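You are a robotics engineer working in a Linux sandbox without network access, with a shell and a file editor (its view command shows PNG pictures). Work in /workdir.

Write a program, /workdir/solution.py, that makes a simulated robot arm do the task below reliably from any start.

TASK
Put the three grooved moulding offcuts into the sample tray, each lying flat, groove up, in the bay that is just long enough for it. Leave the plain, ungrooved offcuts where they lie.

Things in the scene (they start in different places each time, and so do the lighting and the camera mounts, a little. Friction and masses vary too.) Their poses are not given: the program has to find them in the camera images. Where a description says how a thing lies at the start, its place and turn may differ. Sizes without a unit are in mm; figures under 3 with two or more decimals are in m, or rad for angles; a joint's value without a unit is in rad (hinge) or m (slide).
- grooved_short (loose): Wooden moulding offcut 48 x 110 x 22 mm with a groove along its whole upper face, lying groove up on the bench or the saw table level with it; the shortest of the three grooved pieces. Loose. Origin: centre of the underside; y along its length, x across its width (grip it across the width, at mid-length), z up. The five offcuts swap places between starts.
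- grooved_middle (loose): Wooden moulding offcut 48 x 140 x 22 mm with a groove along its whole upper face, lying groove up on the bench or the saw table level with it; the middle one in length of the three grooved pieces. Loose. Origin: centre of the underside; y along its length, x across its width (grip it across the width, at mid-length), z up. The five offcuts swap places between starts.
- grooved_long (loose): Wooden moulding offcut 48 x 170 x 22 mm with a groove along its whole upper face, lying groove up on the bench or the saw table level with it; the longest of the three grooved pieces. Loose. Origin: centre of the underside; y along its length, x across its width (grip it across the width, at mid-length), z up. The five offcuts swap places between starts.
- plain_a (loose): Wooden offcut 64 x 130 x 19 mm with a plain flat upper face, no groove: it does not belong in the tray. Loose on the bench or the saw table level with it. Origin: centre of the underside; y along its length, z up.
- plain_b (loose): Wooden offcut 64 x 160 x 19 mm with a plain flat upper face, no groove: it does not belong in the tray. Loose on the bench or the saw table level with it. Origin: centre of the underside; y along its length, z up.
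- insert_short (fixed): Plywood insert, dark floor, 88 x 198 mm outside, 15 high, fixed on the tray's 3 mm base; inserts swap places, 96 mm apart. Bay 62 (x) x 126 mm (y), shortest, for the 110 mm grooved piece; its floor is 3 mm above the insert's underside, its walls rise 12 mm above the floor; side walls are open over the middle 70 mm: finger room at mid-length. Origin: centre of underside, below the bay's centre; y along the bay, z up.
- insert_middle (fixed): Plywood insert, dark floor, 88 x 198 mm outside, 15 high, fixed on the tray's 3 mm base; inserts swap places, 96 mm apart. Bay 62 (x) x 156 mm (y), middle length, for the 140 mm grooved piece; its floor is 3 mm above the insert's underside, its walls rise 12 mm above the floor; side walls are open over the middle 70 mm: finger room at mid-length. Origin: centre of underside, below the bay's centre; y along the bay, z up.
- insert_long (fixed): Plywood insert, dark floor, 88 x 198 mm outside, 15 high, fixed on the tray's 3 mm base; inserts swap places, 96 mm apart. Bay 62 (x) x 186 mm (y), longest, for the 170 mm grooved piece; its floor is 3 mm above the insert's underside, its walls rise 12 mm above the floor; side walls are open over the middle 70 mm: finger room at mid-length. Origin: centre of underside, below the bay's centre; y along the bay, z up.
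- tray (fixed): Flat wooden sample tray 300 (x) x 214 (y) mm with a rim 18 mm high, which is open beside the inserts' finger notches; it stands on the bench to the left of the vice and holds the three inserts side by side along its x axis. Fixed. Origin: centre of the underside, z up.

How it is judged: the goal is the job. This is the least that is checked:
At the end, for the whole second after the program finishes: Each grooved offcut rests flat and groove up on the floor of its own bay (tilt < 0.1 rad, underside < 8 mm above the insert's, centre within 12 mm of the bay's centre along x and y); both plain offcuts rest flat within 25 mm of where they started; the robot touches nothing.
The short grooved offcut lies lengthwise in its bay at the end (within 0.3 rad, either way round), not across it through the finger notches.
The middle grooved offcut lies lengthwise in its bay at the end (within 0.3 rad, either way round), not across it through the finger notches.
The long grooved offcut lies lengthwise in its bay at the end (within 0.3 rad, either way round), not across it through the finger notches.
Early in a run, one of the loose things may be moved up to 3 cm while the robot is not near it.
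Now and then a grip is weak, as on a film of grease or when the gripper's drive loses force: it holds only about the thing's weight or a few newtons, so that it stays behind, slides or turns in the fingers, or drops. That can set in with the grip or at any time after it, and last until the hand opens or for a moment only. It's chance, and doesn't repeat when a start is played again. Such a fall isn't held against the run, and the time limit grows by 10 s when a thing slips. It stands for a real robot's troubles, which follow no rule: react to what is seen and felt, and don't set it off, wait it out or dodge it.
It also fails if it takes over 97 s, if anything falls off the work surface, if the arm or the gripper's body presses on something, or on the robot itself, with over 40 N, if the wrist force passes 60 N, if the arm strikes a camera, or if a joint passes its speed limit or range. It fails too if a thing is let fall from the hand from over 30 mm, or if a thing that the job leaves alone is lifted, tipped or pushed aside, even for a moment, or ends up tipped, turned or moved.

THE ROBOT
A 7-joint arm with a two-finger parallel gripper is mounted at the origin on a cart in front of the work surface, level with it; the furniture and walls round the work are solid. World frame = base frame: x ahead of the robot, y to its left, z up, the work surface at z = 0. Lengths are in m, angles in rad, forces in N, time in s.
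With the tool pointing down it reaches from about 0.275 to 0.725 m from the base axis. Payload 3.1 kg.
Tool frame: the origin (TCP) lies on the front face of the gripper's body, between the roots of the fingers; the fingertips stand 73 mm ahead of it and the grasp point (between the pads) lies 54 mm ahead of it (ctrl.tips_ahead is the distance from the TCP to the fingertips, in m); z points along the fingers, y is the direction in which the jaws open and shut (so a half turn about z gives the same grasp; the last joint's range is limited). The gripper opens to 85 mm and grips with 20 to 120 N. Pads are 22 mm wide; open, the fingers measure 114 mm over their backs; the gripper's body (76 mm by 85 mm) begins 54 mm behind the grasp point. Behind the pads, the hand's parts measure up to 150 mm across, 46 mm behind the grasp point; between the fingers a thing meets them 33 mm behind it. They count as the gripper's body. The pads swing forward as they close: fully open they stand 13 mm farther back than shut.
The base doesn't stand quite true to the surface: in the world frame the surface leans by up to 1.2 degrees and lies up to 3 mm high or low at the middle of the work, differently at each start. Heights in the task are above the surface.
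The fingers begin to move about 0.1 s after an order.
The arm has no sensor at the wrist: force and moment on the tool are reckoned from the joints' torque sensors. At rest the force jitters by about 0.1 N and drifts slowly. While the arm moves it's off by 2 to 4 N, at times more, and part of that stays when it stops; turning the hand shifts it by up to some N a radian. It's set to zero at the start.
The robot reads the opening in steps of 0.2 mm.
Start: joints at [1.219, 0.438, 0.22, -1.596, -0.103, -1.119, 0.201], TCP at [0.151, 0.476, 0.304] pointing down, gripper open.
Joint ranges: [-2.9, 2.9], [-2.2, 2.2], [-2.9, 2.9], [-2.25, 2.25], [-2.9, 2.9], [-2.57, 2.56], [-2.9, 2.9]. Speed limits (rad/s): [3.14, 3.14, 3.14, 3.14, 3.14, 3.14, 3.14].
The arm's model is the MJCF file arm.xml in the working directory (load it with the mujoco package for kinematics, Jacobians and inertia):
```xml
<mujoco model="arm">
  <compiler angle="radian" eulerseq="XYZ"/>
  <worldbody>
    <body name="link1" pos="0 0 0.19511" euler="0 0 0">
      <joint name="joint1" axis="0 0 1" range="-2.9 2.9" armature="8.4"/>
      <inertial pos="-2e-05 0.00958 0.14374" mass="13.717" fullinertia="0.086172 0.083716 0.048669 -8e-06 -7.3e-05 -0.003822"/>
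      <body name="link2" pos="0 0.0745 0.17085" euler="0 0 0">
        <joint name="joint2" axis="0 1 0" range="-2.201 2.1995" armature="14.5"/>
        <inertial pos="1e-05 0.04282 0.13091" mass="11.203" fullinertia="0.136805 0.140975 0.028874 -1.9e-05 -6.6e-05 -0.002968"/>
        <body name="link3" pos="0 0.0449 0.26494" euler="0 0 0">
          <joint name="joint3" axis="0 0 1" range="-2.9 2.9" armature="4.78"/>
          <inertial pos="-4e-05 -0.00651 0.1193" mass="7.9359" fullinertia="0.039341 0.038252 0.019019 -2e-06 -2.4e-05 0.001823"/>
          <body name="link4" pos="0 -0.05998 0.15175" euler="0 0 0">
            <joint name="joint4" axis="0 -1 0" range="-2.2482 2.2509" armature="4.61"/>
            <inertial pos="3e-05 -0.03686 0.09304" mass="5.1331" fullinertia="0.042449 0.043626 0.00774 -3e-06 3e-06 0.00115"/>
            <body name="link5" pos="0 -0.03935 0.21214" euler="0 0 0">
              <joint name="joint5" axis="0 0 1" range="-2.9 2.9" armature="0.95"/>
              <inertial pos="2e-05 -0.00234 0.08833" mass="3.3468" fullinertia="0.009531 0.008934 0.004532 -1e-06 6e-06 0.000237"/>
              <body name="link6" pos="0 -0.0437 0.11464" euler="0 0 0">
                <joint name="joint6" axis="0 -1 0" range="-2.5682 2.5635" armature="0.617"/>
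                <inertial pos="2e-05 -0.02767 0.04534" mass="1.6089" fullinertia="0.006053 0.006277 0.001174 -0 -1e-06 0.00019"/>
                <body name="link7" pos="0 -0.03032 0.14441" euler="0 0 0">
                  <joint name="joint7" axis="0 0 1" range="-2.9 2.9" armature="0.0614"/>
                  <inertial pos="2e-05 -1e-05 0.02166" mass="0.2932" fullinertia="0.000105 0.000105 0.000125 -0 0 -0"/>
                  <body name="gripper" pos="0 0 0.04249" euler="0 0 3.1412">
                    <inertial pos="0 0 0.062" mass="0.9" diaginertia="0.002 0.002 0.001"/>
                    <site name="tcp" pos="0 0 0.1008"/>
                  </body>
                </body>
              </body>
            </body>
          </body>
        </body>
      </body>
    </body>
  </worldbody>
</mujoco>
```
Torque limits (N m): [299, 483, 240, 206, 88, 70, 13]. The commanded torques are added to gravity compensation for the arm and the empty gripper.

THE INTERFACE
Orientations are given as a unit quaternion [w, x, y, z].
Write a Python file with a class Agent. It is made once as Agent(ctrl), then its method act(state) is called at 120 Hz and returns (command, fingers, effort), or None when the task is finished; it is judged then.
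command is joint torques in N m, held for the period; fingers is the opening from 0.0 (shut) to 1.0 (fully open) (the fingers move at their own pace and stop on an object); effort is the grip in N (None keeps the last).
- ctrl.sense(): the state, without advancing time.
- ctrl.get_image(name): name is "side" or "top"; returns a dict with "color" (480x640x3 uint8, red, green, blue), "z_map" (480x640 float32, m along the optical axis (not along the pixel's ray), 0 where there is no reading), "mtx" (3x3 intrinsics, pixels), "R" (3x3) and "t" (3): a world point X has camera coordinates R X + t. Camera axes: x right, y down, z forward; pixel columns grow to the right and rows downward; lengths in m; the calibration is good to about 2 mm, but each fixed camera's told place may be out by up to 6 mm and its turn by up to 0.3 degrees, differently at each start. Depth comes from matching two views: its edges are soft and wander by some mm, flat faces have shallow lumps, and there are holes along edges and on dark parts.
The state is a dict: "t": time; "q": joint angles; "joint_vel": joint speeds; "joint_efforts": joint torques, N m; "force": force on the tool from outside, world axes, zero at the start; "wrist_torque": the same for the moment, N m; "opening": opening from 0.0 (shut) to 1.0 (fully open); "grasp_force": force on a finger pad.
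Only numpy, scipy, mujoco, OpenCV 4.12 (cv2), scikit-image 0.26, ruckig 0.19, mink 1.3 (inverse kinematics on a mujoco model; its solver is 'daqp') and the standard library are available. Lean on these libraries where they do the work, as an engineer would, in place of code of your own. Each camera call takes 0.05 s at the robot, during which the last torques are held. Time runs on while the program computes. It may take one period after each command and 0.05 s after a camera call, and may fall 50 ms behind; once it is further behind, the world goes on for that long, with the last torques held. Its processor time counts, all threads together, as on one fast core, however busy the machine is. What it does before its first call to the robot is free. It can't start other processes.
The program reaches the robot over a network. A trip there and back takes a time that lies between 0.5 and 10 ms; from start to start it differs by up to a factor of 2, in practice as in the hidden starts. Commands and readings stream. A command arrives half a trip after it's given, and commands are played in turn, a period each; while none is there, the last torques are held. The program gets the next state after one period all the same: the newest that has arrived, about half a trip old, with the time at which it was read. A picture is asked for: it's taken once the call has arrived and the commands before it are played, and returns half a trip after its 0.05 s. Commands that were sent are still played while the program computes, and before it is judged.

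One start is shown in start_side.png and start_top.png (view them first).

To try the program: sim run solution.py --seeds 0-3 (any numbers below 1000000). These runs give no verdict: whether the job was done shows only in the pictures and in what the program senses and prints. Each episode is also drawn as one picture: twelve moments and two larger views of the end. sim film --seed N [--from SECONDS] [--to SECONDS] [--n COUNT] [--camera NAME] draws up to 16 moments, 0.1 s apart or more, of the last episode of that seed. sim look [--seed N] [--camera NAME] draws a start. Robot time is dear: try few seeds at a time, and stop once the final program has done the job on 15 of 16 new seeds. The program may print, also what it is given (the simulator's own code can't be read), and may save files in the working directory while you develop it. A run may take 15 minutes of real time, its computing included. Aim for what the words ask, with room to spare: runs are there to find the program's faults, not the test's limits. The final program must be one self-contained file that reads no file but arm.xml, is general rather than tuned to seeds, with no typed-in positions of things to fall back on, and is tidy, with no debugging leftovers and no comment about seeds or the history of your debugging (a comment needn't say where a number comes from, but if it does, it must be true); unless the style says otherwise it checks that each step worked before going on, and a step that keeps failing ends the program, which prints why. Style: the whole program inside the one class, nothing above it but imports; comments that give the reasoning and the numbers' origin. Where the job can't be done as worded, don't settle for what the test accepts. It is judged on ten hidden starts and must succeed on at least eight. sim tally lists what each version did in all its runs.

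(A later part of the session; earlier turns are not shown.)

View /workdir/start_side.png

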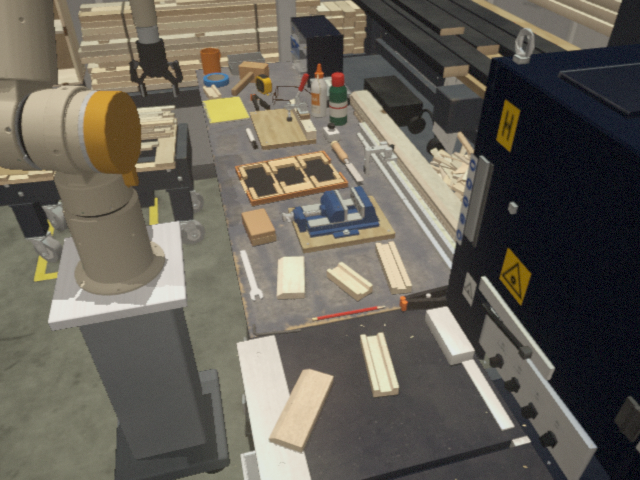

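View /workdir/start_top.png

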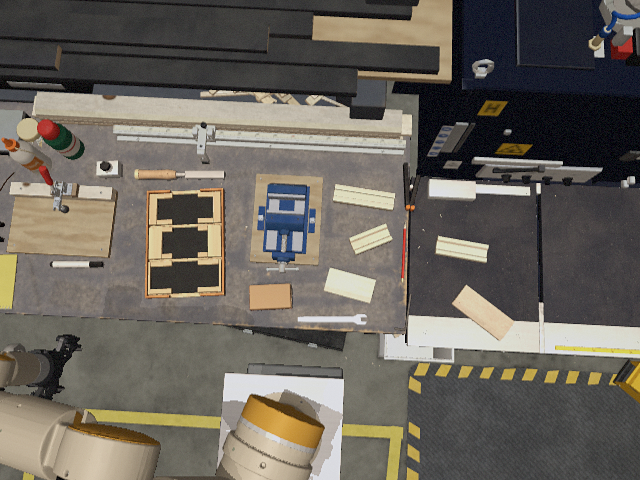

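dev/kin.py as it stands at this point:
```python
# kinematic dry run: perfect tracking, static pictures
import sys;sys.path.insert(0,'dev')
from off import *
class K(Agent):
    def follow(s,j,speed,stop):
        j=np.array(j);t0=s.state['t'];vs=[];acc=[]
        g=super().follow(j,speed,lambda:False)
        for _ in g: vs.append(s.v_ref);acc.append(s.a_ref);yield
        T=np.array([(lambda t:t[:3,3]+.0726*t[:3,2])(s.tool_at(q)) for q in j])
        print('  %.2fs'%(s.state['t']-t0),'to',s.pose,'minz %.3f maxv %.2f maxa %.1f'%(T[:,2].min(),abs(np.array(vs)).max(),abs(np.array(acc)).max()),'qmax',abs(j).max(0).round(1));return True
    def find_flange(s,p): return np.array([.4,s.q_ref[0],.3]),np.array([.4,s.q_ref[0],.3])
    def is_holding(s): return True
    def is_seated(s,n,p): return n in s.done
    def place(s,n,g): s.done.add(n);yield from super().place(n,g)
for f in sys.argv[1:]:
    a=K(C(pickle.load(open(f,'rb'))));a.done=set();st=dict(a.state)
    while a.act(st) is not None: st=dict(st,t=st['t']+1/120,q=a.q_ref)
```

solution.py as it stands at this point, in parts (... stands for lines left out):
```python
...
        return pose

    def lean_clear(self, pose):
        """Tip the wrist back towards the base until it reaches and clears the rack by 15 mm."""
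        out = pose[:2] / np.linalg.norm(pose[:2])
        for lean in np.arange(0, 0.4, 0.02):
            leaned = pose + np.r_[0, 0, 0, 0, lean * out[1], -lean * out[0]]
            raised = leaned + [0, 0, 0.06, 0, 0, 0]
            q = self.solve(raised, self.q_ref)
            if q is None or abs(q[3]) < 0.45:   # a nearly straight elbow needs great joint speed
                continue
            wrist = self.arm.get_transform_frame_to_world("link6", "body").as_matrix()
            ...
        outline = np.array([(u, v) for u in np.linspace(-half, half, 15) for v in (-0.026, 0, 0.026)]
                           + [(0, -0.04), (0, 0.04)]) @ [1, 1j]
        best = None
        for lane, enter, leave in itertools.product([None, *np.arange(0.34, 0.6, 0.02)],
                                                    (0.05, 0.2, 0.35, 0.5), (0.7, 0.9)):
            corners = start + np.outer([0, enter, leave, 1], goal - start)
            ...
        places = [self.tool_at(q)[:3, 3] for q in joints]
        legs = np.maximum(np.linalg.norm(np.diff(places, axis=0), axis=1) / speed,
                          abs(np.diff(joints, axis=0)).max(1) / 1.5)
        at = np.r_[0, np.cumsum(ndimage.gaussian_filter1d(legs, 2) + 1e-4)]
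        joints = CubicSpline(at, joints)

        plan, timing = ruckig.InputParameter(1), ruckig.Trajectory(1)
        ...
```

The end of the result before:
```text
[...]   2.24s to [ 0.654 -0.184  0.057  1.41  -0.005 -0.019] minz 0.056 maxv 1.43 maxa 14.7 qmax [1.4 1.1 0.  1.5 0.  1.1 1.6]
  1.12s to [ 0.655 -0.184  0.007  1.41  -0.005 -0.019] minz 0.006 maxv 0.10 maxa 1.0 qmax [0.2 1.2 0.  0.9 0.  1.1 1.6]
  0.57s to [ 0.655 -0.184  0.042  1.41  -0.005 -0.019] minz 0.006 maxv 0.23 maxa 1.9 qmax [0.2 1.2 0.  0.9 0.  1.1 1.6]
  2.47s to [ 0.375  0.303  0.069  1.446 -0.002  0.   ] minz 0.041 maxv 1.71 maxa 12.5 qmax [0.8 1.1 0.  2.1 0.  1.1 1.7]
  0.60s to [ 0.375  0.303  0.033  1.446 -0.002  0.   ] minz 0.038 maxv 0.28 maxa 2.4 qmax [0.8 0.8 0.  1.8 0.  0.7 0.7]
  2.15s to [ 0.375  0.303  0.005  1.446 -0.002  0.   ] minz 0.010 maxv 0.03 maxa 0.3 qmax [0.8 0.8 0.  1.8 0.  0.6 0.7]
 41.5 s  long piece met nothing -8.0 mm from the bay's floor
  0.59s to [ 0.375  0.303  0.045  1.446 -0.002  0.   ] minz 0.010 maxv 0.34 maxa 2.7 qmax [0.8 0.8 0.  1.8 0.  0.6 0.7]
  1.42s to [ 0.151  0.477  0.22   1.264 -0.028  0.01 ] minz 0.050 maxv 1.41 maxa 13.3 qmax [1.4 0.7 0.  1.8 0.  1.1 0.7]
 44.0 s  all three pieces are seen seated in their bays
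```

```bash
cd /workdir; python3 - <<'E'
s=open('solution.py').read()
def rep(a,b):
    global s
    assert s.count(a)==1,a
    s=s.replace(a,b)
rep('''        at = np.r_[0, np.cumsum(ndimage.gaussian_filter1d(legs, 2) + 1e-4)]
''','''        # Bends are taken slowly enough for about 3 rad/s^2 at the joints.
        bends = np.sqrt(abs(np.diff(joints, 2, axis=0)).max(1) / 3)
        legs = ndimage.maximum_filter1d(np.maximum(legs, np.r_[bends, 0]), 3)
        at = np.r_[0, np.cumsum(ndimage.gaussian_filter1d(legs, 2.5) + 1e-4)]
''')
rep("np.arange(0.34, 0.6, 0.02)","np.arange(0.35, 0.6, 0.02)")
rep("for lean in np.arange(0, 0.4, 0.02):","for lean in sorted(np.arange(-10, 20) * 0.02, key=abs):")
rep('"""Tip the wrist back towards the base until it reaches and clears the rack by 15 mm."""','"""Tip the hand in or out, as little as will reach the pose and clear the rack by 15 mm."""')
rep("if q is None or abs(q[3]) < 0.45:   # a nearly straight elbow needs great joint speed","if q is None or not 0.45 < abs(q[3]) < 2.2:   # the elbow: neither straight nor at its stop")
open('solution.py','w').write(s)
E
OMP_NUM_THREADS=1 python3 dev/kin.py dev/cap0.pkl | cut -c1-110 | grep -v "^  0\.\|^  1.12" ; sim run dev/w.py --seeds 0
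```

```text
  2.22s to [ 0.557 -0.362  0.184 -0.493 -0.397 -0.7  ] minz 0.162 maxv 1.33 maxa 2.1 qmax [1.2 0.6 0.2 2.  0.1
  1.79s to [ 0.542  0.388  0.172  0.704  0.502 -0.607] minz 0.179 maxv 1.30 maxa 2.0 qmax [0.7 0.6 0.  2.  0. 
  1.79s to [ 0.151  0.477  0.22   1.264 -0.028  0.01 ] minz 0.162 maxv 1.50 maxa 2.2 qmax [1.2 0.6 0.2 2.  0.1
  6.2 s  camera error at the wrist (mm): [[0.0, 0.0, 0.0], [0.0, 0.0, 0.0]]
  3.24s to [ 0.371 -0.438  0.057  0.908 -0.     0.   ] minz 0.050 maxv 1.37 maxa 5.9 qmax [1.3 0.9 0.2 1.6 0.1
  3.22s to [ 0.47   0.291  0.069  1.446 -0.    -0.   ] minz 0.035 maxv 1.10 maxa 4.5 qmax [0.8 0.9 0.  2.1 0. 
  2.16s to [ 0.47   0.291  0.005  1.446 -0.    -0.   ] minz 0.010 maxv 0.03 maxa 0.3 qmax [0.6 0.9 0.  1.5 0. 
 17.5 s  short piece met nothing -8.0 mm from the bay's floor
  1.74s to [ 0.151  0.477  0.22   1.264 -0.028  0.01 ] minz 0.050 maxv 1.48 maxa 5.3 qmax [1.4 0.9 0.  1.5 0. 
  3.17s to [ 0.529 -0.471  0.057  0.422  0.    -0.   ] minz 0.050 maxv 1.28 maxa 5.6 qmax [1.4 1.2 0.  1.5 0. 
  3.62s to [ 0.565  0.279  0.068  1.446 -0.    -0.   ] minz 0.035 maxv 1.40 maxa 5.6 qmax [0.7 1.3 0.  2.1 0. 
  2.16s to [ 0.565  0.279  0.005  1.446 -0.    -0.   ] minz 0.010 maxv 0.03 maxa 0.2 qmax [0.5 1.1 0.  1.2 0. 
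 31.9 s  middle piece met nothing -8.0 mm from the bay's floor
  1.83s to [ 0.151  0.477  0.22   1.264 -0.028  0.01 ] minz 0.050 maxv 1.47 maxa 5.7 qmax [1.4 1.  0.  1.5 0. 
  2.49s to [ 0.654 -0.184  0.057  1.41  -0.005 -0.019] minz 0.056 maxv 1.43 maxa 5.2 qmax [1.4 1.1 0.  1.5 0. 
  2.97s to [ 0.375  0.303  0.069  1.446 -0.002  0.   ] minz 0.041 maxv 1.31 maxa 5.6 qmax [0.8 1.1 0.  2.1 0. 
  2.15s to [ 0.375  0.303  0.005  1.446 -0.002  0.   ] minz 0.010 maxv 0.03 maxa 0.3 qmax [0.8 0.8 0.  1.8 0. 
 45.1 s  long piece met nothing -8.0 mm from the bay's floor
  1.66s to [ 0.151  0.477  0.22   1.264 -0.028  0.01 ] minz 0.050 maxv 1.37 maxa 6.7 qmax [1.4 0.7 0.  1.8 0. 
 47.7 s  all three pieces are seen seated in their bays
seed 0: ran (59.44 s, 2.62 s of it while the program computed)
  peaks (forces smoothed over 0.04 s; joint_speed as a share of its limit): {'wrist_N': 19.05, 'joint_speed': 0.48}
  printed:
       look 0.0 short [ 509.3 -214.8    0. ] long [ 562.  -419.4    0. ] middle [ 414.4 -176.2    0. ]
       ring 0.43
       ring 0.44
      7.6 s  camera error at the wrist (mm): [[-4.0, 0.7, 2.5], [-5.6, -0.3, -1.5]]
       look 7.6 short [ 518.6 -201.7    0. ] long [ 562.2 -419.3    0. ] middle [ 414.6 -176.2    0. ]
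       change 18 grasp [ 518.6 -201.7    7.  1466.7    0.     0. ]
     17.9 s  short piece set down +1.2 mm from the bay's floor
          fit [ 110.   460.   360.  1466.1] [  5.2   0.7 -68.1   4.7] True
       look 20.7 short BAY [ 0.4  1.2 -0.8] yaw -0.002 long [ 562.  -419.4    0. ] middle [ 414.4 -176.1    0. ]
       change 0 grasp [ 562.  -419.4    7.  1636.3    0.     0. ]
     26.1 s  no firm grip on the long piece
          fit [ 110.   460.   360.  1466.1] [  5.5  19.4 -51.    5. ] True
       look 30.6 short BAY [ 0.4  1.1 -0.5] yaw 0.001 long [ 560.2 -419.3    0. ] middle [ 414.4 -176.2    0. ]
       change 8 grasp [ 560.2 -419.3    7.  1631.9    0.     0. ]
     42.0 s  long piece set down +1.9 mm from the bay's floor
          fit [ 110.   456.   356.  1466.1] [  5.9  -2.6 -73.7   5.2] True
          fit [ 170.   552.   344.  1361.4] [ 6.9 -0.8 17.7  5. ] True
       look 44.9 short BAY [ 0.7  1.2 -0.1] yaw -0.005 long BAY [ 1.1 -0.7  0.9] yaw 0.004 middle [ 414.5 -176.2    0. ]
       change 0 grasp [ 414.5 -176.2    7.  1168.     0.     0. ]
     54.8 s  middle piece set down +1.2 mm from the bay's floor
          fit [ 140.   364.   372.  1466.1] [  7.2   3.4 -27.7   4.6] True
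          fit [ 110.   460.   360.  1466.1] [  6.4  19.8 -74.9   5.2] True
          fit [ 170.   552.   344.  1361.4] [ 6.5 -6.3 -7.9  5.1] True
       look 57.5 middle BAY [0.4 0.3 1.2] yaw -0.005 short BAY [0.7 1.2 0.4] yaw -0.003 long BAY [ 1.1 -0.4  0.5] yaw 0.001
     57.5 s  all three pieces are seen seated in their bays
    dev/r72943.pkl
seed 0 drawn, picture: /workdir/pics/film_9_0.png
1 run
```

View /workdir/pics/film_9_0.png

```bash
cd /workdir; cat > dev/p.py <<'E'
import pickle,sys,numpy as np,mujoco
np.set_printoptions(precision=1,suppress=True,linewidth=200)
D=pickle.load(open(sys.argv[1],'rb'));L=D['log'];t0,t1,k=float(sys.argv[2]),float(sys.argv[3]),int(sys.argv[4])
m=mujoco.MjModel.from_xml_path('arm.xml');d=mujoco.MjData(m);B=np.linalg.inv(D['to_base'])
def tip(q):
    d.qpos[:]=q;mujoco.mj_kinematics(m,d);return (B@np.r_[d.site_xpos[0]+.0726*d.site_xmat[0].reshape(3,3)[:,2],1])[:3]*1e3
for r in L[(L[:,0]>t0)&(L[:,0]<t1)][::k]:
    print('%.2f'%r[0],tip(r[15:22]),'err',tip(r[15:22])-tip(r[1:8]),'F',r[29:32],'open %.1f gf %.1f cmd %.2f'%(r[32]*85,r[33],r[34]),'M',r[41:44]*100)
E
python3 dev/p.py dev/r72943.pkl 9 18.5 10; echo; python3 dev/p.py dev/r72943.pkl 24.5 28.5 6
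```

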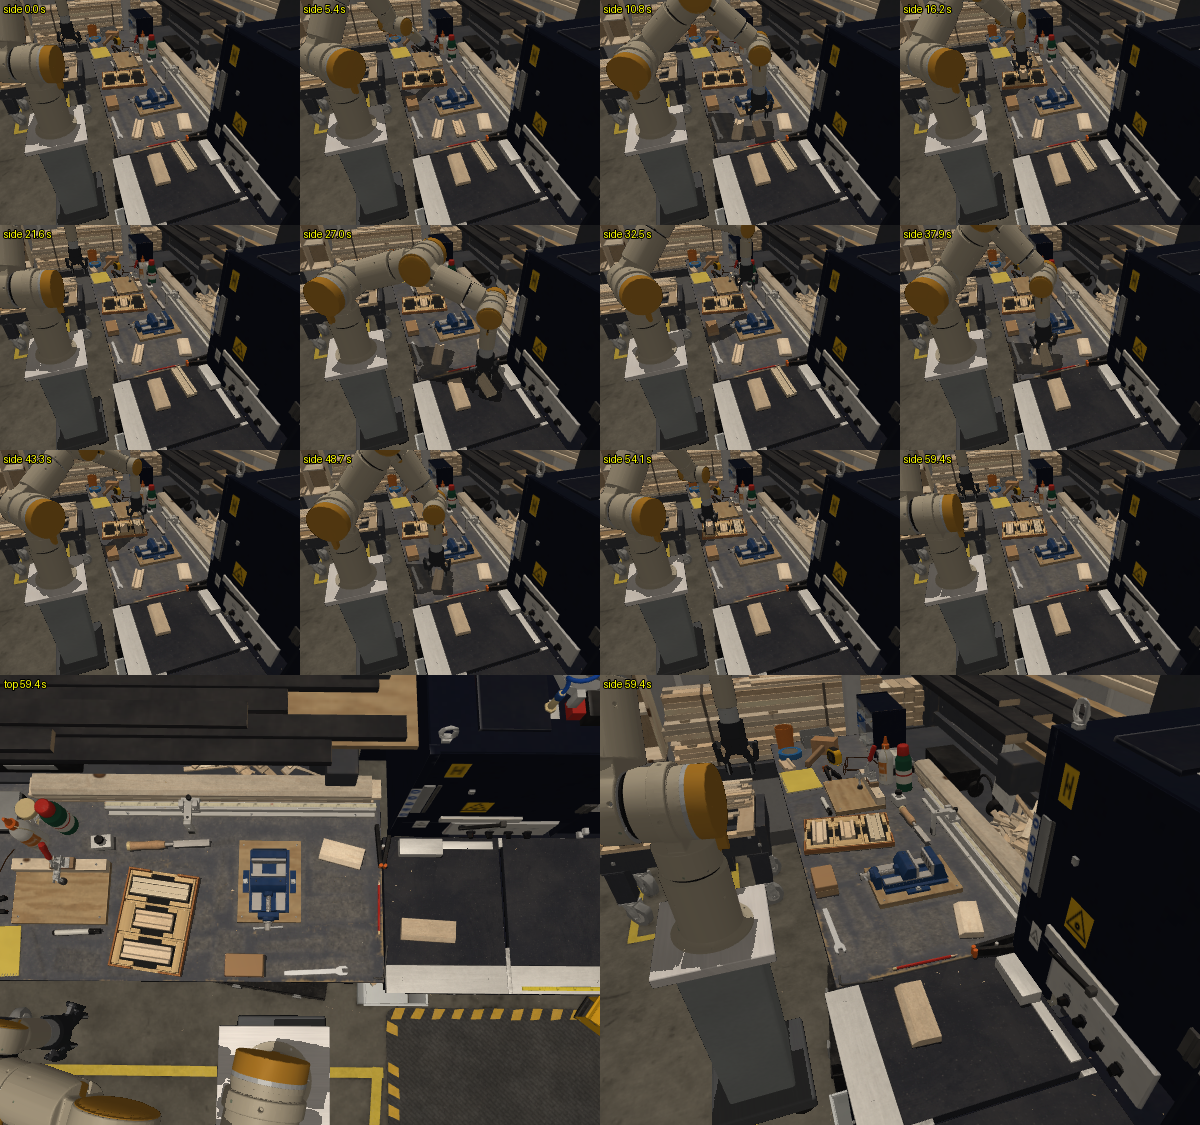

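```text
9.01 [210.1 456.9 210.3] err [-1.   0.2  0.2] F [-2.8 -0.2  0. ] open 65.5 gf 0.0 cmd 0.77 M [-7.4 40.6  8.2]
9.09 [226.1 450.4 208.4] err [-1.2  0.2 -0.1] F [-3.3  0.5 -0.6] open 65.5 gf 0.0 cmd 0.77 M [ 3.2 39.2  5.3]
9.18 [248.5 440.3 206. ] err [-1.1  0.2 -0.1] F [-2.7  2.   0.6] open 65.5 gf 0.0 cmd 0.77 M [27.2 30.1 -2.4]
9.26 [282.3 422.8 202.2] err [-1.5  0.8 -0.3] F [-4.1  3.2  1.3] open 65.5 gf 0.0 cmd 0.77 M [33.7 46.1 -0.2]
9.34 [328.9 392.  197. ] err [ 1.  -1.2 -0.4] F [ 2.1  1.6 -1. ] open 65.5 gf 0.0 cmd 0.77 M [ 21.6 -25.2  -5.5]
9.43 [371.7 357.2 192. ] err [ 0.4 -0.6 -0.2] F [-1.9  1.  -0.7] open 65.5 gf 0.0 cmd 0.77 M [ 2.6 36.8  7.6]
9.51 [410.8 318.  187. ] err [-0.1  0.2  0.1] F [ 0.6  1.5 -1.4] open 65.5 gf 0.0 cmd 0.77 M [ 8.6 -8.2 -1.1]
9.59 [446.  273.3 181.7] err [-0.1 -0.   0.1] F [-0.4  1.3  0.3] open 65.5 gf 0.0 cmd 0.77 M [18.7 22.  -0.5]
9.68 [476.4 225.1 176.5] err [ 0.1 -0.1  0.1] F [-0.4 -0.5  0.4] open 65.5 gf 0.0 cmd 0.77 M [-11.2  20.8   7.8]
9.76 [501.6 173.4 171.3] err [ 0.4 -0.4  0.2] F [ 0.4  1.  -0.5] open 65.5 gf 0.0 cmd 0.77 M [11.1  7.5  1.4]
9.84 [521.  119.1 166.1] err [ 0.3 -0.6  0.2] F [0.8 1.5 0.8] open 65.5 gf 0.0 cmd 0.77 M [20.6  5.1 -4. ]
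9.93 [534.1  63.2 160.7] err [ 0.  -0.3  0.1] F [-0.1  0.4  1.1] open 65.5 gf 0.0 cmd 0.77 M [ 5.7 19.6  2. ]
10.01 [541.5   6.1 155.5] err [ 0.1 -0.2  0. ] F [-1.7  0.8 -1.8] open 65.5 gf 0.0 cmd 0.77 M [ 3.6 31.6  5.6]
10.09 [542.8 -50.7 150.5] err [ 0.  -0.7  0. ] F [0.5 0.9 0.6] open 65.5 gf 0.0 cmd 0.77 M [26.2 10.6 -8.3]
10.18 [538.6 -99.9 146.2] err [-0.6 -1.7  0.1] F [-0.8 -3.1 -1.5] open 65.5 gf 0.0 cmd 0.77 M [-32.6   8.3   1.1]
10.26 [ 533.8 -133.9  143. ] err [0.1 0.5 0.3] F [-1.7 -0.8 -0.7] open 65.5 gf 0.0 cmd 0.77 M [-14.2  22.6   4.7]
10.34 [ 528.1 -162.8  139.2] err [0.4 0.4 0.5] F [-2.  -0.2  0.6] open 65.5 gf 0.0 cmd 0.77 M [ 2.7 34.6  2.1]
10.43 [ 522.5 -187.5  130.3] err [ 0.1 -1.7  1. ] F [-1.8 -1.3  2.2] open 65.5 gf 0.0 cmd 0.77 M [ 1.7 28.9 -2.5]
10.51 [ 519.3 -198.   111.1] err [-0.3 -0.8 -0.6] F [-2.7 -0.2 -0.8] open 65.5 gf 0.0 cmd 0.77 M [10.7 40.9 -3.9]
10.59 [ 519.5 -199.2   93. ] err [ 0.7  1.3 -0.5] F [-1.2  1.3 -0.3] open 65.5 gf 0.0 cmd 0.77 M [16.4 26.4 -1.2]
10.68 [ 519.3 -201.4   78.6] err [ 0.6 -0.1  0.3] F [-1.3 -0.4 -0.2] open 65.5 gf 0.0 cmd 0.77 M [-1.8 20.6  2.1]
10.76 [ 519.1 -201.4   67.3] err [0.5 0.1 0.2] F [-2.4  0.4  0.1] open 65.5 gf 0.0 cmd 0.77 M [10.5 43.7  2.5]
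10.84 [ 519.1 -201.3   60.3] err [0.5 0.3 0.2] F [-1.8  0.8  0.4] open 65.5 gf 0.0 cmd 0.77 M [16.6 38.9 -0.9]
10.93 [ 519.  -201.5   57.5] err [0.4 0.2 0.3] F [-2.3  0.9 -0. ] open 65.5 gf 0.0 cmd 0.77 M [15.  41.1 -0.9]
11.01 [ 519.4 -201.3   57.6] err [0.8 0.3 0.6] F [-1.8  1.1  0.3] open 65.5 gf 0.0 cmd 0.77 M [16.9 32.5 -1.7]
11.14 [ 519.3 -201.4   57.5] err [0.7 0.3 0.5] F [-2.2  0.8  0.3] open 65.5 gf 0.0 cmd 0.77 M [15.  36.2  0.8]
11.22 [ 519.4 -201.5   57.2] err [0.8 0.2 0.8] F [-1.8  0.8  1. ] open 65.5 gf 0.0 cmd 0.77 M [13.1 36.4  2.2]
11.31 [ 518.6 -201.5   52.9] err [ 0.   0.1 -0.2] F [-2.6  0.5 -0.2] open 65.5 gf 0.0 cmd 0.77 M [ 8.6 41.3  2.8]
11.39 [ 518.1 -201.1   47.2] err [-0.5  0.6 -0.9] F [-2.8  1.  -0.5] open 65.5 gf 0.0 cmd 0.77 M [13.9 45.6  0.8]
11.47 [ 518.5 -201.5   42.9] err [-0.   0.2 -0.3] F [-2.2  0.7 -1.1] open 65.5 gf 0.0 cmd 0.77 M [ 9.9 35.8  1.8]
11.56 [ 518.6 -201.5   37.9] err [-0.   0.2 -0.2] F [-2.2  1.1 -0.4] open 65.5 gf 0.0 cmd 0.77 M [18.9 34.1 -2.8]
11.64 [ 518.7 -201.5   33. ] err [ 0.1  0.2 -0.1] F [-2.5  1.   0.2] open 65.5 gf 0.0 cmd 0.77 M [17.4 39.2 -0.6]
11.72 [ 518.7 -201.5   28. ] err [ 0.1  0.2 -0.1] F [-1.1  0.7 -0.1] open 65.5 gf 0.0 cmd 0.77 M [10.8 17.3 -2.7]
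11.81 [ 518.7 -201.6   23.1] err [ 0.2  0.1 -0. ] F [-1.1  0.6 -0.6] open 65.5 gf 0.0 cmd 0.77 M [10.  14.8 -0.5]
11.89 [ 518.8 -201.6   18.1] err [ 0.2  0.  -0. ] F [-0.2  0.2 -0.8] open 65.5 gf 0.0 cmd 0.77 M [ 4.7  6.6 -0.8]
11.97 [ 518.8 -201.6   13.1] err [ 0.3  0.1 -0. ] F [-0.4  0.3 -1. ] open 65.5 gf 0.0 cmd 0.77 M [ 5.8  3.6 -1.5]
12.06 [ 518.8 -201.6    8.5] err [ 0.2  0.1 -0.2] F [-0.6  0.4 -1.8] open 65.5 gf 0.0 cmd 0.77 M [0.3 8.1 0.4]
12.14 [ 518.8 -201.6    7. ] err [ 0.2  0.  -0. ] F [-0.7  0.4 -1.4] open 65.5 gf 0.0 cmd 0.77 M [ 2.3 10.6 -0.4]
12.22 [ 519.2 -202.     7.5] err [ 0.6 -0.3  0.5] F [-0.8  0.6 -0.9] open 65.5 gf 0.0 cmd 0.77 M [ 3.2  7.7 -1.3]
12.31 [ 519.  -201.8    7.3] err [ 0.4 -0.2  0.3] F [-1.3  0.8 -1.1] open 65.5 gf 0.0 cmd 0.00 M [10.2 16.2 -1.7]
12.39 [ 519.1 -201.9    7.4] err [ 0.5 -0.3  0.4] F [-1.2  0.7 -1. ] open 58.6 gf 0.0 cmd 0.00 M [10.5 20.5  0.3]
12.47 [ 519.1 -201.9    7.5] err [ 0.5 -0.3  0.5] F [-1.4  7.2 40.1] open 46.6 gf 45.4 cmd 0.00 M [181.6  44.5  -3.6]
12.56 [ 519.3 -202.     7.7] err [ 0.7 -0.3  0.7] F [0.  1.4 4.4] open 46.4 gf 52.8 cmd 0.00 M [25.1  5.9 -2.7]
12.64 [ 519.3 -202.     7.7] err [ 0.7 -0.3  0.7] F [0.9 1.1 7.2] open 46.4 gf 53.1 cmd 0.00 M [ 17.7 -12.8  -1.9]
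12.72 [ 519.3 -202.     7.7] err [ 0.7 -0.3  0.7] F [0.7 1.6 9. ] open 46.4 gf 53.2 cmd 0.00 M [ 27.1 -11.7  -3. ]
12.81 [ 519.3 -202.     7.7] err [ 0.8 -0.3  0.6] F [0.9 1.9 9.4] open 46.4 gf 53.4 cmd 0.00 M [ 30.5 -11.5  -1.4]
12.89 [ 518.2 -201.3    8.3] err [-0.4  0.3 -1.9] F [-0.8  1.  -3.7] open 46.4 gf 52.1 cmd 0.00 M [12.   9.4 -0.9]
12.97 [ 517.4 -201.6   17.6] err [-1.2  0.  -1.8] F [-0.2 -0.5 -2. ] open 46.4 gf 52.1 cmd 0.00 M [-9.8  0.6  1.2]
13.06 [ 517.5 -201.6   30.2] err [-1.1  0.1 -0.9] F [-0.2  0.4 -0.6] open 46.4 gf 52.1 cmd 0.00 M [3.7 1.2 0.2]
13.14 [ 517.2 -201.4   38.9] err [-1.4  0.2 -0.8] F [-1.1  0.2  0.2] open 46.4 gf 52.1 cmd 0.00 M [ 1.7 18.6  0.5]
13.22 [ 517.1 -201.3   40.7] err [-1.5  0.3 -1.3] F [-1.3  0.3 -1. ] open 46.4 gf 52.1 cmd 0.00 M [ 6.6 16.1  0.8]
13.31 [ 517.3 -201.3   40.6] err [-1.3  0.4 -1.4] F [-1.8  0.3 -1.6] open 46.4 gf 52.1 cmd 0.00 M [ 1.3 28.1  3.3]
13.39 [ 517.9 -201.5   41.2] err [-0.7  0.2 -0.8] F [-2.   0.2 -1.2] open 46.4 gf 52.1 cmd 0.00 M [ 2.3 36.9  3.5]
13.47 [ 518.5 -201.6   43.4] err [-0.8  0.6 -0.8] F [-3.1  0.9 -2.3] open 46.4 gf 52.1 cmd 0.00 M [ 9.6 47.4  1.9]
13.56 [ 520.7 -203.3   50.7] err [ 0.  -0.   0.2] F [-2.   0.5 -1.7] open 46.4 gf 52.1 cmd 0.00 M [10.  31.2  1.3]
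13.64 [ 520.9 -203.6   59.5] err [ 0.4 -0.6  0.7] F [-1.  -1.6 -1.8] open 46.4 gf 52.1 cmd 0.00 M [-26.6  17.7   8.6]
13.72 [ 515.4 -200.2   65.6] err [ 0.2 -1.1  0.8] F [ 0.4 -1.2 -1.2] open 46.4 gf 52.1 cmd 0.00 M [-13.8  -8.4   1.9]
13.81 [ 503.1 -191.1   67. ] err [-0.8 -0.5  0.4] F [-0.9 -0.1 -0.6] open 46.4 gf 52.1 cmd 0.00 M [ 0.5 13.8 -0.1]
13.89 [ 488.7 -179.9   66.7] err [-0.6 -0.3  0.1] F [-1.3  1.9 -0.6] open 46.4 gf 52.1 cmd 0.00 M [34.6 29.3 -6.2]
13.97 [ 472.5 -167.8   66.8] err [-0.2 -0.7  0.3] F [-2.7  0.3  0.4] open 46.4 gf 52.1 cmd 0.00 M [10.4 48.9  1.4]
14.06 [ 453.3 -153.    66.8] err [-0.  -0.5  0.3] F [-1.7  1.5 -1.3] open 46.4 gf 52.1 cmd 0.00 M [21.3 30.8 -4.8]
14.14 [ 431.9 -136.6   66.8] err [-0.1 -0.4  0.3] F [-1.3  1.2 -1.6] open 46.4 gf 52.1 cmd 0.00 M [17.  19.9 -3.7]
14.22 [ 410.2 -119.9   66.8] err [-0.3 -0.5  0.2] F [-2.5  0.9 -0.8] open 46.4 gf 52.1 cmd 0.00 M [12.  43.8 -1. ]
14.31 [ 390.8 -101.9   66.7] err [-0.3 -0.8  0.2] F [-2.5 -0.2 -1.2] open 46.4 gf 52.1 cmd 0.00 M [-0.2 34.1  1.7]
14.39 [376.8 -79.8  66.6] err [-0.6 -0.7  0.1] F [-3.6 -2.  -1.2] open 46.4 gf 52.1 cmd 0.00 M [-26.8  40.9   7.6]
14.47 [371.9 -53.1  66.5] err [ 0.3  0.2 -0. ] F [-1.5 -0.4 -1.4] open 46.4 gf 52.1 cmd 0.00 M [-10.7  20.9   4.6]
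14.56 [370.4 -25.6  66.4] err [ 0.2 -0.2 -0.1] F [-2.6 -1.1 -2.2] open 46.4 gf 52.1 cmd 0.00 M [-17.4  40.6   9.6]
14.64 [370.    4.4  66.4] err [-0.  -0.2 -0.1] F [-1.3 -1.  -2.6] open 46.4 gf 52.1 cmd 0.00 M [-16.8  14.1   3.5]
14.72 [370.1  36.2  66.5] err [ 0.1 -0.2 -0. ] F [-2.1 -0.3 -1.7] open 46.4 gf 52.1 cmd 0.00 M [-1.5 30.8  6.4]
14.81 [370.3  69.   66.7] err [ 0.3 -0.1  0.2] F [-1.   0.2  0.2] open 46.4 gf 52.1 cmd 0.00 M [-1.1 26.8  4.5]
14.89 [370.  101.8  66.6] err [-0.  -0.1  0.1] F [-0.7 -0.3 -1.1] open 46.4 gf 52.1 cmd 0.00 M [-3.8 11.8  1.3]
14.97 [370.  134.4  66.5] err [-0.2 -0.   0. ] F [-2.   0.7 -1.6] open 46.4 gf 52.1 cmd 0.00 M [ 4.3 26.9  1.3]
15.06 [371.3 166.6  66.5] err [-0.6  0.2 -0.1] F [-3.  -0.3 -0.8] open 46.4 gf 52.1 cmd 0.00 M [-13.   43.9   7. ]
15.14 [377.2 198.1  66.4] err [-0.8  0.4 -0.2] F [-4.7  0.3 -1.3] open 46.4 gf 52.1 cmd 0.00 M [-4.2 64.9  8.7]
15.22 [389.6 227.7  66.3] err [-0.1  0.1 -0.3] F [-1.6  0.  -0.7] open 46.4 gf 52.1 cmd 0.00 M [-4.4 27.7  4. ]
15.31 [404.1 256.6  66.3] err [-0.1 -0.1 -0.2] F [-1.1 -1.  -1.6] open 46.4 gf 52.1 cmd 0.00 M [-21.6  12.9   5.6]
15.39 [419.1 286.1  66.4] err [-0.3  0.1 -0.2] F [-1.8 -0.2 -1.8] open 46.4 gf 52.1 cmd 0.00 M [-3.9 31.   3.8]
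15.47 [433.3 314.5  66.3] err [-0.4  0.7 -0.3] F [-2.3  1.1 -1.4] open 46.4 gf 52.1 cmd 0.00 M [ 4.4 41.4  8. ]
15.56 [444.5 336.5  66.3] err [-0.5  0.8 -0.2] F [-0.7  0.1 -1.8] open 46.4 gf 52.1 cmd 0.00 M [-7.9 12.4  7.8]
15.64 [452.2 350.8  66.5] err [-0.4  0.5 -0. ] F [ 1.6  1.7 -2.1] open 46.4 gf 52.1 cmd 0.00 M [ 17.9 -25.6  -3.7]
15.72 [455.9 358.3  66.6] err [-0.5  0.6  0.1] F [ 1.3  2.4 -1.4] open 46.4 gf 52.1 cmd 0.00 M [ 28.  -19.   -6.6]
15.81 [456.9 359.4  66.8] err [-0.3  0.3  0.3] F [ 0.2  1.1 -1.7] open 46.4 gf 52.1 cmd 0.00 M [16.7 -5.9 -5.5]
15.89 [457.  359.2  66.9] err [-0.2  0.   0.3] F [-0.1  1.  -1.6] open 46.4 gf 52.1 cmd 0.00 M [14.5 -0.7 -6. ]
15.97 [456.9 359.3  66.7] err [-0.3  0.1  0.5] F [-0.3  1.8 -1.1] open 46.4 gf 52.1 cmd 0.00 M [23.5 -0.6 -7.9]
16.06 [457.3 359.3  62.7] err [0.1 0.1 0.7] F [0.  1.3 0. ] open 46.4 gf 52.1 cmd 0.00 M [22.2  4.4 -5.8]
16.14 [456.9 359.1  52.4] err [-0.3 -0.1 -0.5] F [-1.4  1.  -1.5] open 46.4 gf 52.1 cmd 0.00 M [13.8 24.1 -2.5]
16.23 [457.3 359.3  42.7] err [ 0.1  0.1 -0.3] F [-0.8  0.7 -0.7] open 46.4 gf 52.1 cmd 0.00 M [12.7 19.  -3.2]
16.31 [456.9 359.6  34.8] err [-0.3  0.4 -0.5] F [-2.3  0.5 -1.9] open 46.4 gf 52.1 cmd 0.00 M [10.  38.4  2.6]
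16.39 [457.5 359.6  33.4] err [0.2 0.4 0.3] F [-2.6  0.2 -0.7] open 46.4 gf 52.1 cmd 0.00 M [ 5.9 46.1  3.9]
16.48 [457.8 360.   33.9] err [0.6 0.8 0.9] F [-1.9  1.1 -0.7] open 46.4 gf 52.1 cmd 0.00 M [12.3 31.7  2. ]
16.56 [457.4 359.6  33.5] err [0.2 0.4 0.5] F [-1.9  0.6 -1.2] open 46.4 gf 52.1 cmd 0.00 M [10.8 29.6  0.1]
16.64 [457.6 359.7  33. ] err [0.3 0.5 0.6] F [-2.   1.3 -0.6] open 46.4 gf 52.1 cmd 0.00 M [17.3 34.9  0.5]
16.73 [457.1 359.4  30.9] err [-0.1  0.2 -0.4] F [-2.3  1.  -1.8] open 46.4 gf 52.1 cmd 0.00 M [13.2 36.2  2.2]
16.81 [457.5 359.6  29.9] err [ 0.3  0.4 -0.1] F [-2.   1.1 -1.6] open 46.4 gf 52.1 cmd 0.00 M [11.8 29.   0.2]
16.89 [457.3 359.4  28.7] err [ 0.1  0.2 -0.1] F [-1.5  0.4 -1.3] open 46.4 gf 52.1 cmd 0.00 M [ 6.1 26.1  0.7]
16.98 [457.4 359.5  27.5] err [ 0.1  0.3 -0.1] F [-1.7  0.2 -1.4] open 46.4 gf 52.1 cmd 0.00 M [-1.2 25.3  2.9]
17.06 [457.2 359.5  26.2] err [-0.   0.4 -0.1] F [-1.4  0.5 -0.9] open 46.4 gf 52.1 cmd 0.00 M [ 6.3 24.1  1.7]
17.14 [457.2 359.6  25. ] err [-0.   0.4 -0.1] F [-1.4  0.7 -0.7] open 46.4 gf 52.1 cmd 0.00 M [ 7.7 25.5  1.6]
17.23 [457.3 359.5  23.7] err [ 0.   0.3 -0. ] F [-1.6  0.2 -0.8] open 46.4 gf 52.1 cmd 0.00 M [ 2.6 28.4 -0. ]
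17.31 [457.3 359.5  22.5] err [0.1 0.3 0. ] F [-1.9  0.3 -1.1] open 46.4 gf 52.1 cmd 0.00 M [ 3.2 27.5  2.5]
17.39 [457.4 359.2  21.3] err [0.2 0.  0. ] F [-1.1 -0.5 -1.1] open 46.4 gf 52.1 cmd 0.00 M [-9.2 18.8  5. ]
17.48 [457.4 359.3  20.1] err [0.2 0.1 0. ] F [-1.9 -0.6 -1.5] open 46.4 gf 52.1 cmd 0.00 M [-18.   30.2   8.7]
17.56 [457.4 359.3  18.8] err [0.2 0.1 0.1] F [-2.1 -1.3 -2.2] open 46.4 gf 52.1 cmd 0.00 M [-26.   31.2  10.1]
17.64 [457.4 359.3  17.6] err [0.2 0.1 0.1] F [-2.  -1.3 -2.6] open 46.4 gf 52.1 cmd 0.00 M [-25.2  28.9   6.6]
17.73 [457.2 359.5  16.3] err [-0.   0.3 -0. ] F [-2.6 -0.3 -2.5] open 46.4 gf 52.1 cmd 0.00 M [-14.2  34.5   4.6]
17.81 [457.4 359.3  15.1] err [0.1 0.1 0. ] F [-2.6 -0.1 -2.2] open 46.4 gf 52.1 cmd 0.00 M [-6.6 38.8  5.1]
17.89 [457.4 359.3  14.6] err [0.1 0.1 0.4] F [-4.5 -0.5  5.4] open 46.4 gf 53.0 cmd 0.00 M [-14.1  75.    4.9]
17.98 [457.4 359.3  14.6] err [0.2 0.1 0.4] F [-4.8 -0.4  6.1] open 46.4 gf 53.0 cmd 0.75 M [-12.8  84.8   3.2]
18.06 [457.5 359.4  14.4] err [0.2 0.2 0.3] F [-2.1  0.5 -1.2] open 48.8 gf 0.0 cmd 0.75 M [ 5.7 34.1  4.6]
18.14 [457.2 359.3  14.2] err [-0.   0.1  0. ] F [-2.4  0.1 -1.2] open 60.6 gf 0.0 cmd 0.75 M [-0.4 33.2  3.9]
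18.23 [457.3 359.4  14.3] err [0.1 0.2 0.1] F [-2.5  0.  -1.5] open 64.0 gf 0.0 cmd 0.75 M [-2.2 37.1  5.3]
18.31 [457.3 359.3  14.2] err [0.1 0.1 0.1] F [-2.5 -0.1 -1.4] open 64.0 gf 0.0 cmd 0.75 M [-3.7 35.9  4.7]
18.39 [457.3 359.3  14.3] err [0.1 0.2 0.1] F [-2.5 -0.2 -1.6] open 64.0 gf 0.0 cmd 0.75 M [-6.9 33.9  5.9]
18.48 [457.3 359.3  14.3] err [0.1 0.1 0.1] F [-2.4 -0.1 -1.5] open 64.0 gf 0.0 cmd 0.75 M [-5.1 35.9  4.6]

24.51 [ 562.7 -419.3   55.4] err [0.6 0.1 0.6] F [-1.9  0.2  0. ] open 65.5 gf 0.0 cmd 0.77 M [ 7.1 28.8 -2.1]
24.56 [ 562.1 -418.9   51.5] err [ 0.1  0.5 -0.6] F [-2.2  1.3 -0.7] open 65.5 gf 0.0 cmd 0.77 M [20.3 34.8 -3.5]
24.61 [ 561.7 -418.6   47.8] err [-0.3  0.8 -1.4] F [-1.8  1.8 -1. ] open 65.5 gf 0.0 cmd 0.77 M [23.2 33.9 -4.4]
24.66 [ 561.8 -418.9   45.2] err [-0.2  0.6 -0.9] F [-2.6  1.6 -0.1] open 65.5 gf 0.0 cmd 0.77 M [21.6 44.1 -3.7]
24.71 [ 562.1 -419.3   42.9] err [ 0.   0.2 -0.2] F [-3.1  1.1  0.1] open 65.5 gf 0.0 cmd 0.77 M [20.2 51.9 -2. ]
24.76 [ 562.1 -419.3   40.1] err [ 0.1  0.1 -0.1] F [-3.8  1.5 -0.3] open 65.5 gf 0.0 cmd 0.77 M [25.2 64.  -4.3]
24.81 [ 562.1 -419.2   36.9] err [ 0.   0.3 -0.2] F [-3.5  1.7 -0.1] open 65.5 gf 0.0 cmd 0.77 M [27.7 56.2 -4.7]
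24.86 [ 562.  -419.2   33.9] err [ 0.   0.3 -0.3] F [-2.9  1.1 -0.3] open 65.5 gf 0.0 cmd 0.77 M [15.5 53.7 -2.2]
24.91 [ 562.1 -419.3   31. ] err [ 0.   0.1 -0.1] F [-3.7  1.1  0. ] open 65.5 gf 0.0 cmd 0.77 M [17.8 60.9 -2.8]
24.96 [ 562.1 -419.4   28.1] err [0.1 0.1 0. ] F [-3.4  0.9 -0.4] open 65.5 gf 0.0 cmd 0.77 M [12.6 54.9 -0.2]
25.01 [ 562.1 -419.4   25.1] err [ 0.1  0.1 -0. ] F [-2.8  0.2 -0.3] open 65.5 gf 0.0 cmd 0.77 M [ 2.6 42.3  0.4]
25.06 [ 562.1 -419.3   22.1] err [ 0.1  0.1 -0. ] F [-2.8  0.1 -0.5] open 65.5 gf 0.0 cmd 0.77 M [-0.2 46.7  3.5]
25.11 [ 562.1 -419.4   19.1] err [ 0.1  0.  -0. ] F [-2.5  0.6 -1. ] open 65.5 gf 0.0 cmd 0.77 M [ 7.9 37.6 -1. ]
25.16 [ 562.1 -419.5   16.2] err [ 0.1 -0.   0. ] F [-2.5  0.5 -0.7] open 65.5 gf 0.0 cmd 0.77 M [ 8.5 40.9  0.1]
25.21 [ 562.1 -419.4   13.2] err [ 0.1 -0.   0. ] F [-3.   0.8 -1. ] open 65.5 gf 0.0 cmd 0.77 M [11.4 47.8 -1.3]
25.26 [ 562.1 -419.5   10.2] err [ 0.1 -0.  -0. ] F [-2.9  0.2 -1.2] open 65.5 gf 0.0 cmd 0.77 M [ 0.7 45.9  2.5]
25.31 [ 562.1 -419.3    7.8] err [ 0.   0.1 -0.3] F [-2.9  0.7 -1.1] open 65.5 gf 0.0 cmd 0.77 M [11.1 47.5 -0.6]
25.36 [ 562.  -419.3    6.9] err [-0.   0.1 -0.3] F [-3.   1.  -1.8] open 65.5 gf 0.0 cmd 0.77 M [12.8 47.5 -0.8]
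25.41 [ 562.3 -419.6    7.5] err [ 0.3 -0.2  0.5] F [-2.5  0.9 -0.6] open 65.5 gf 0.0 cmd 0.77 M [10.3 40.1  0. ]
25.46 [ 562.5 -419.8    7.8] err [ 0.5 -0.4  0.8] F [-2.7  0.7 -0.4] open 65.5 gf 0.0 cmd 0.77 M [10.1 40.7 -0.8]
25.51 [ 562.4 -419.7    7.5] err [ 0.3 -0.2  0.5] F [-2.8  0.7 -0.4] open 65.5 gf 0.0 cmd 0.00 M [11.8 47.4  0.8]
25.56 [ 562.3 -419.6    7.3] err [ 0.2 -0.1  0.3] F [-3.   0.9 -0.7] open 65.5 gf 0.0 cmd 0.00 M [10.6 48.1  1.1]
25.61 [ 562.4 -419.7    7.5] err [ 0.4 -0.2  0.5] F [-2.5  0.7 -0.4] open 60.8 gf 0.0 cmd 0.00 M [ 9.9 44.4  0.3]
25.66 [ 562.4 -419.7    7.6] err [ 0.4 -0.3  0.6] F [-2.6  0.8 -0.3] open 53.7 gf 0.0 cmd 0.00 M [10.5 44.6 -3. ]
25.71 [ 562.4 -419.7    7.7] err [ 0.4 -0.3  0.7] F [-2.2  7.4 38.2] open 46.6 gf 44.9 cmd 0.00 M [180.9  37.2   1.6]
25.76 [ 562.8 -419.9    8.2] err [ 0.8 -0.4  1.2] F [-2.2  0.6  0.7] open 46.2 gf 53.1 cmd 0.00 M [10.2 43.5 -0.2]
25.81 [ 562.6 -419.7    7.9] err [ 0.6 -0.3  0.9] F [-1.9  1.5  7. ] open 46.4 gf 54.0 cmd 0.00 M [26.3 41.  -2.4]
25.86 [ 562.6 -419.7    7.9] err [ 0.6 -0.3  0.9] F [-2.1  1.9  8.8] open 46.4 gf 54.1 cmd 0.00 M [33.4 39.3  1. ]
25.91 [ 562.6 -419.7    7.7] err [ 0.6 -0.3  0.7] F [-1.4  0.8  6.8] open 46.4 gf 54.4 cmd 0.00 M [11.4 19.   3.3]
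25.96 [ 562.4 -419.6    7.5] err [ 0.4 -0.2  0.5] F [-2.5  0.2  0.5] open 47.2 gf 24.7 cmd 0.00 M [ 4.9 45.6  1.7]
26.01 [ 562.1 -419.3    7. ] err [ 0.1  0.1 -0. ] F [-2.3  0.5  1.6] open 47.5 gf 8.0 cmd 0.00 M [ 9.9 42.   1.4]
26.06 [ 562.  -419.3    7. ] err [ 0.   0.1 -0. ] F [-2.8  0.8  0.7] open 47.5 gf 7.7 cmd 0.00 M [13.9 50.8 -0.3]
26.11 [ 562.1 -419.3    7.1] err [0.1 0.1 0.1] F [-2.6  0.7  0.7] open 47.5 gf 6.9 cmd 0.00 M [11.8 51.4 -0.7]
26.16 [ 562.1 -419.4    7.1] err [0.  0.1 0.1] F [-2.7  0.7  0.7] open 47.5 gf 6.7 cmd 0.00 M [14.5 49.7 -0.5]
26.21 [ 562.1 -419.3    7.1] err [0.1 0.1 0.2] F [-2.7  0.8  1. ] open 47.5 gf 6.7 cmd 0.00 M [13.6 52.1  2. ]
26.26 [ 562.1 -419.5    6.8] err [ 0.1 -0.   0.4] F [-3.1  0.8  2.5] open 47.5 gf 6.9 cmd 0.00 M [11.3 57.2  0. ]
26.31 [ 562.1 -419.6    6. ] err [ 0.1 -0.2  0.5] F [-6.1  7.7 26.1] open 46.6 gf 47.5 cmd 0.00 M [149.8 117.    0.4]
26.36 [ 562.4 -419.9    6. ] err [ 0.4 -0.4  0.8] F [-3.2  1.6 18.7] open 46.4 gf 53.0 cmd 0.00 M [35.2 68.4 -4.3]
26.41 [ 562.4 -419.9    6. ] err [ 0.4 -0.4  0.8] F [-1.9  1.9 19.3] open 46.4 gf 53.1 cmd 0.77 M [41.1 41.4 -2.3]
26.46 [ 562.4 -419.9    6. ] err [ 0.4 -0.5  0.8] F [-1.8  1.1 19.8] open 46.4 gf 53.1 cmd 0.77 M [23.  34.9 -2.6]
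26.51 [ 562.3 -419.7    5.7] err [ 0.3 -0.2  0.5] F [-1.7 -0.4  2.1] open 47.9 gf 2.3 cmd 0.77 M [-0.4 44.8  0.3]
26.56 [ 561.  -418.5    3.7] err [-1.   1.  -1.5] F [-3.3  1.  -0.9] open 54.6 gf 0.0 cmd 0.77 M [ 7.4 52.7  0.9]
26.61 [ 560.9 -418.3    3.4] err [-1.1  1.1 -1.7] F [-3.2  0.3 -0.6] open 61.9 gf 0.0 cmd 0.77 M [ 3.5 54.9  4.7]
26.66 [ 561.5 -419.     4.6] err [-0.5  0.4 -0.6] F [-3.   0.2  0.6] open 65.3 gf 0.0 cmd 0.77 M [-1.3 53.9  2.6]
26.71 [ 561.4 -419.     4.5] err [-0.6  0.4 -0.6] F [-3.1  0.1 -0.2] open 65.5 gf 0.0 cmd 0.77 M [ 2.6 55.4  3.4]
26.76 [ 561.1 -418.7    4. ] err [-0.9  0.7 -1.2] F [-3.1 -0.2 -1. ] open 65.5 gf 0.0 cmd 0.77 M [-4.6 47.8  6.3]
26.81 [ 561.2 -418.7    4. ] err [-0.8  0.7 -1.1] F [-2.9 -0.2 -0.5] open 65.5 gf 0.0 cmd 0.77 M [-5.7 46.6  3.1]
26.86 [ 561.3 -418.9    4.3] err [-0.7  0.5 -0.8] F [-3.  -0.5 -0.2] open 65.5 gf 0.0 cmd 0.77 M [-10.5  49.4   5.2]
26.91 [ 561.3 -418.9    4.3] err [-0.7  0.5 -0.9] F [-3.  -0.3 -0.5] open 65.5 gf 0.0 cmd 0.77 M [-8.6 49.5  3.7]
26.96 [ 561.2 -418.8    4.1] err [-0.8  0.6 -1.1] F [-3.2 -0.3 -0.6] open 65.5 gf 0.0 cmd 0.77 M [-7.1 51.7  3.5]
27.01 [ 561.3 -418.7    4.4] err [-0.7  0.7 -1.7] F [-3.  -0.2 -1.3] open 65.5 gf 0.0 cmd 0.77 M [-6.6 49.   5.2]
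27.06 [ 561.7 -418.9    6.6] err [-0.3  0.6 -2.4] F [-2.4 -0.2 -3.1] open 65.5 gf 0.0 cmd 0.77 M [-7.3 36.3  4.7]
27.11 [ 561.9 -419.2   12.4] err [-0.1  0.2 -2. ] F [-2.1  0.3 -3. ] open 65.5 gf 0.0 cmd 0.77 M [-2.3 30.6  2.9]
27.16 [ 562.5 -419.9   21.2] err [ 0.4 -0.4 -0.5] F [-1.9  0.1 -0.6] open 65.5 gf 0.0 cmd 0.77 M [ 3.6 29.6 -1.7]
27.21 [ 562.7 -420.1   29.8] err [ 0.7 -0.7  0.4] F [-2.7  0.8 -0.1] open 65.5 gf 0.0 cmd 0.77 M [15.  40.6 -2. ]
27.26 [ 562.4 -419.9   36.9] err [ 0.4 -0.5  0.3] F [-1.3  1.2 -0.5] open 65.5 gf 0.0 cmd 0.77 M [14.8 20.4 -2.8]
27.31 [ 561.9 -419.9   41.9] err [-0.1 -0.5  0.1] F [-1.7  0.2 -0.9] open 65.5 gf 0.0 cmd 0.77 M [ 0.3 18.6 -0.7]
27.36 [ 561.7 -419.9   44.2] err [-0.4 -0.5 -0.2] F [-1.7 -0.  -0.7] open 65.5 gf 0.0 cmd 0.77 M [-4.2 18.3  0.8]
27.41 [ 561.4 -419.4   44.1] err [-0.6  0.1 -1. ] F [-1.4  0.5 -1.1] open 65.5 gf 0.0 cmd 0.77 M [ 7.  15.7 -1.7]
27.46 [ 561.2 -418.9   43.5] err [-0.8  0.5 -1.6] F [-1.7  0.6 -1.6] open 65.5 gf 0.0 cmd 0.77 M [ 6.7 23.8  0.4]
27.51 [ 561.2 -419.1   43.8] err [-0.8  0.3 -1.4] F [-1.6  0.9 -1.1] open 65.5 gf 0.0 cmd 0.77 M [ 6.6 25.6 -1.6]
27.56 [ 561.5 -419.5   44.4] err [-0.5 -0.1 -0.8] F [-1.8  0.4 -0.8] open 65.5 gf 0.0 cmd 0.77 M [ 8.6 27.7 -2.2]
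27.61 [ 561.7 -419.5   44.9] err [-0.3 -0.1 -0.6] F [-1.9  0.6 -1.2] open 65.5 gf 0.0 cmd 0.77 M [11.3 28.5 -1.7]
27.66 [ 561.6 -419.3   46. ] err [-0.4  0.2 -0.6] F [-2.1  1.  -1.9] open 65.5 gf 0.0 cmd 0.77 M [ 9.2 33.  -0.2]
27.71 [ 561.7 -419.3   48.5] err [-0.3  0.1 -0.1] F [-2.2  0.7 -1.6] open 65.5 gf 0.0 cmd 0.77 M [ 7.2 27.6 -1. ]
27.76 [ 561.9 -419.6   52.2] err [-0.1 -0.2  0.4] F [-2.5  0.1 -1.8] open 65.5 gf 0.0 cmd 0.77 M [-5.2 36.7  2.6]
27.81 [ 562.1 -419.6   56.6] err [ 0.  -0.3  0.6] F [-3.2 -0.2 -1. ] open 65.5 gf 0.0 cmd 0.77 M [-7.3 56.8  5.8]
27.86 [ 562.1 -419.5   61.7] err [ 0.  -0.2  0.4] F [-3.2  0.8 -1.3] open 65.5 gf 0.0 cmd 0.77 M [13.1 50.3  0.5]
27.91 [ 562.  -419.4   67.9] err [-0.  -0.1  0.3] F [-2.8  0.8 -1.2] open 65.5 gf 0.0 cmd 0.77 M [15.9 47.  -2.6]
27.96 [ 562.  -419.4   75.2] err [-0.  -0.2  0.3] F [-3.7 -0.  -1.1] open 65.5 gf 0.0 cmd 0.77 M [-0.7 63.4  2.3]
28.01 [ 561.9 -419.3   83.4] err [-0.1 -0.3  0.3] F [-3.7  0.6 -1.1] open 65.5 gf 0.0 cmd 0.77 M [12.9 64.1 -0.9]
28.06 [ 561.7 -419.1   92.5] err [-0.4 -0.7  0.2] F [-2.2  0.2 -1.1] open 65.5 gf 0.0 cmd 0.77 M [ 0.3 39.4  1.4]
28.11 [ 561.3 -418.6  102.3] err [-1.  -1.4  0.1] F [-2.8 -0.  -0.8] open 65.5 gf 0.0 cmd 0.77 M [ 4.  47.   0.4]
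28.16 [ 561.  -416.9  113. ] err [-1.6 -2.2  0. ] F [-2.7 -0.6 -1.5] open 65.5 gf 0.0 cmd 0.77 M [ 1.5 39.2 -0.5]
28.21 [ 562.  -412.5  124. ] err [-1.5 -2.9  0.8] F [-3.6 -1.6 -0.3] open 65.5 gf 0.0 cmd 0.77 M [-14.5  52.3   2.3]
28.26 [ 563.6 -403.2  132.5] err [-1.1 -2.7  1.6] F [-3.9 -1.8  1.3] open 65.5 gf 0.0 cmd 0.77 M [-17.4  55.8   2.2]
28.31 [ 566.1 -389.2  137. ] err [-0.3 -0.5  1.4] F [-2.7 -0.1  1.1] open 65.5 gf 0.0 cmd 0.77 M [ 0.5 45.5  1.2]
28.36 [ 568.3 -374.4  138.6] err [0.1 1.  0.3] F [-1.2  0.3  0.7] open 65.5 gf 0.0 cmd 0.77 M [-1.4 30.4  2.9]
28.41 [ 569.5 -360.1  139.4] err [-0.9  0.3 -0.5] F [-2.  -0.7 -0.7] open 65.5 gf 0.0 cmd 0.77 M [-3.9 29.6  1.7]
28.46 [ 571.3 -344.2  140.8] err [-1.5 -1.1 -0.4] F [-2.8 -1.5 -2. ] open 65.5 gf 0.0 cmd 0.77 M [-11.8  27.4   0.5]
```

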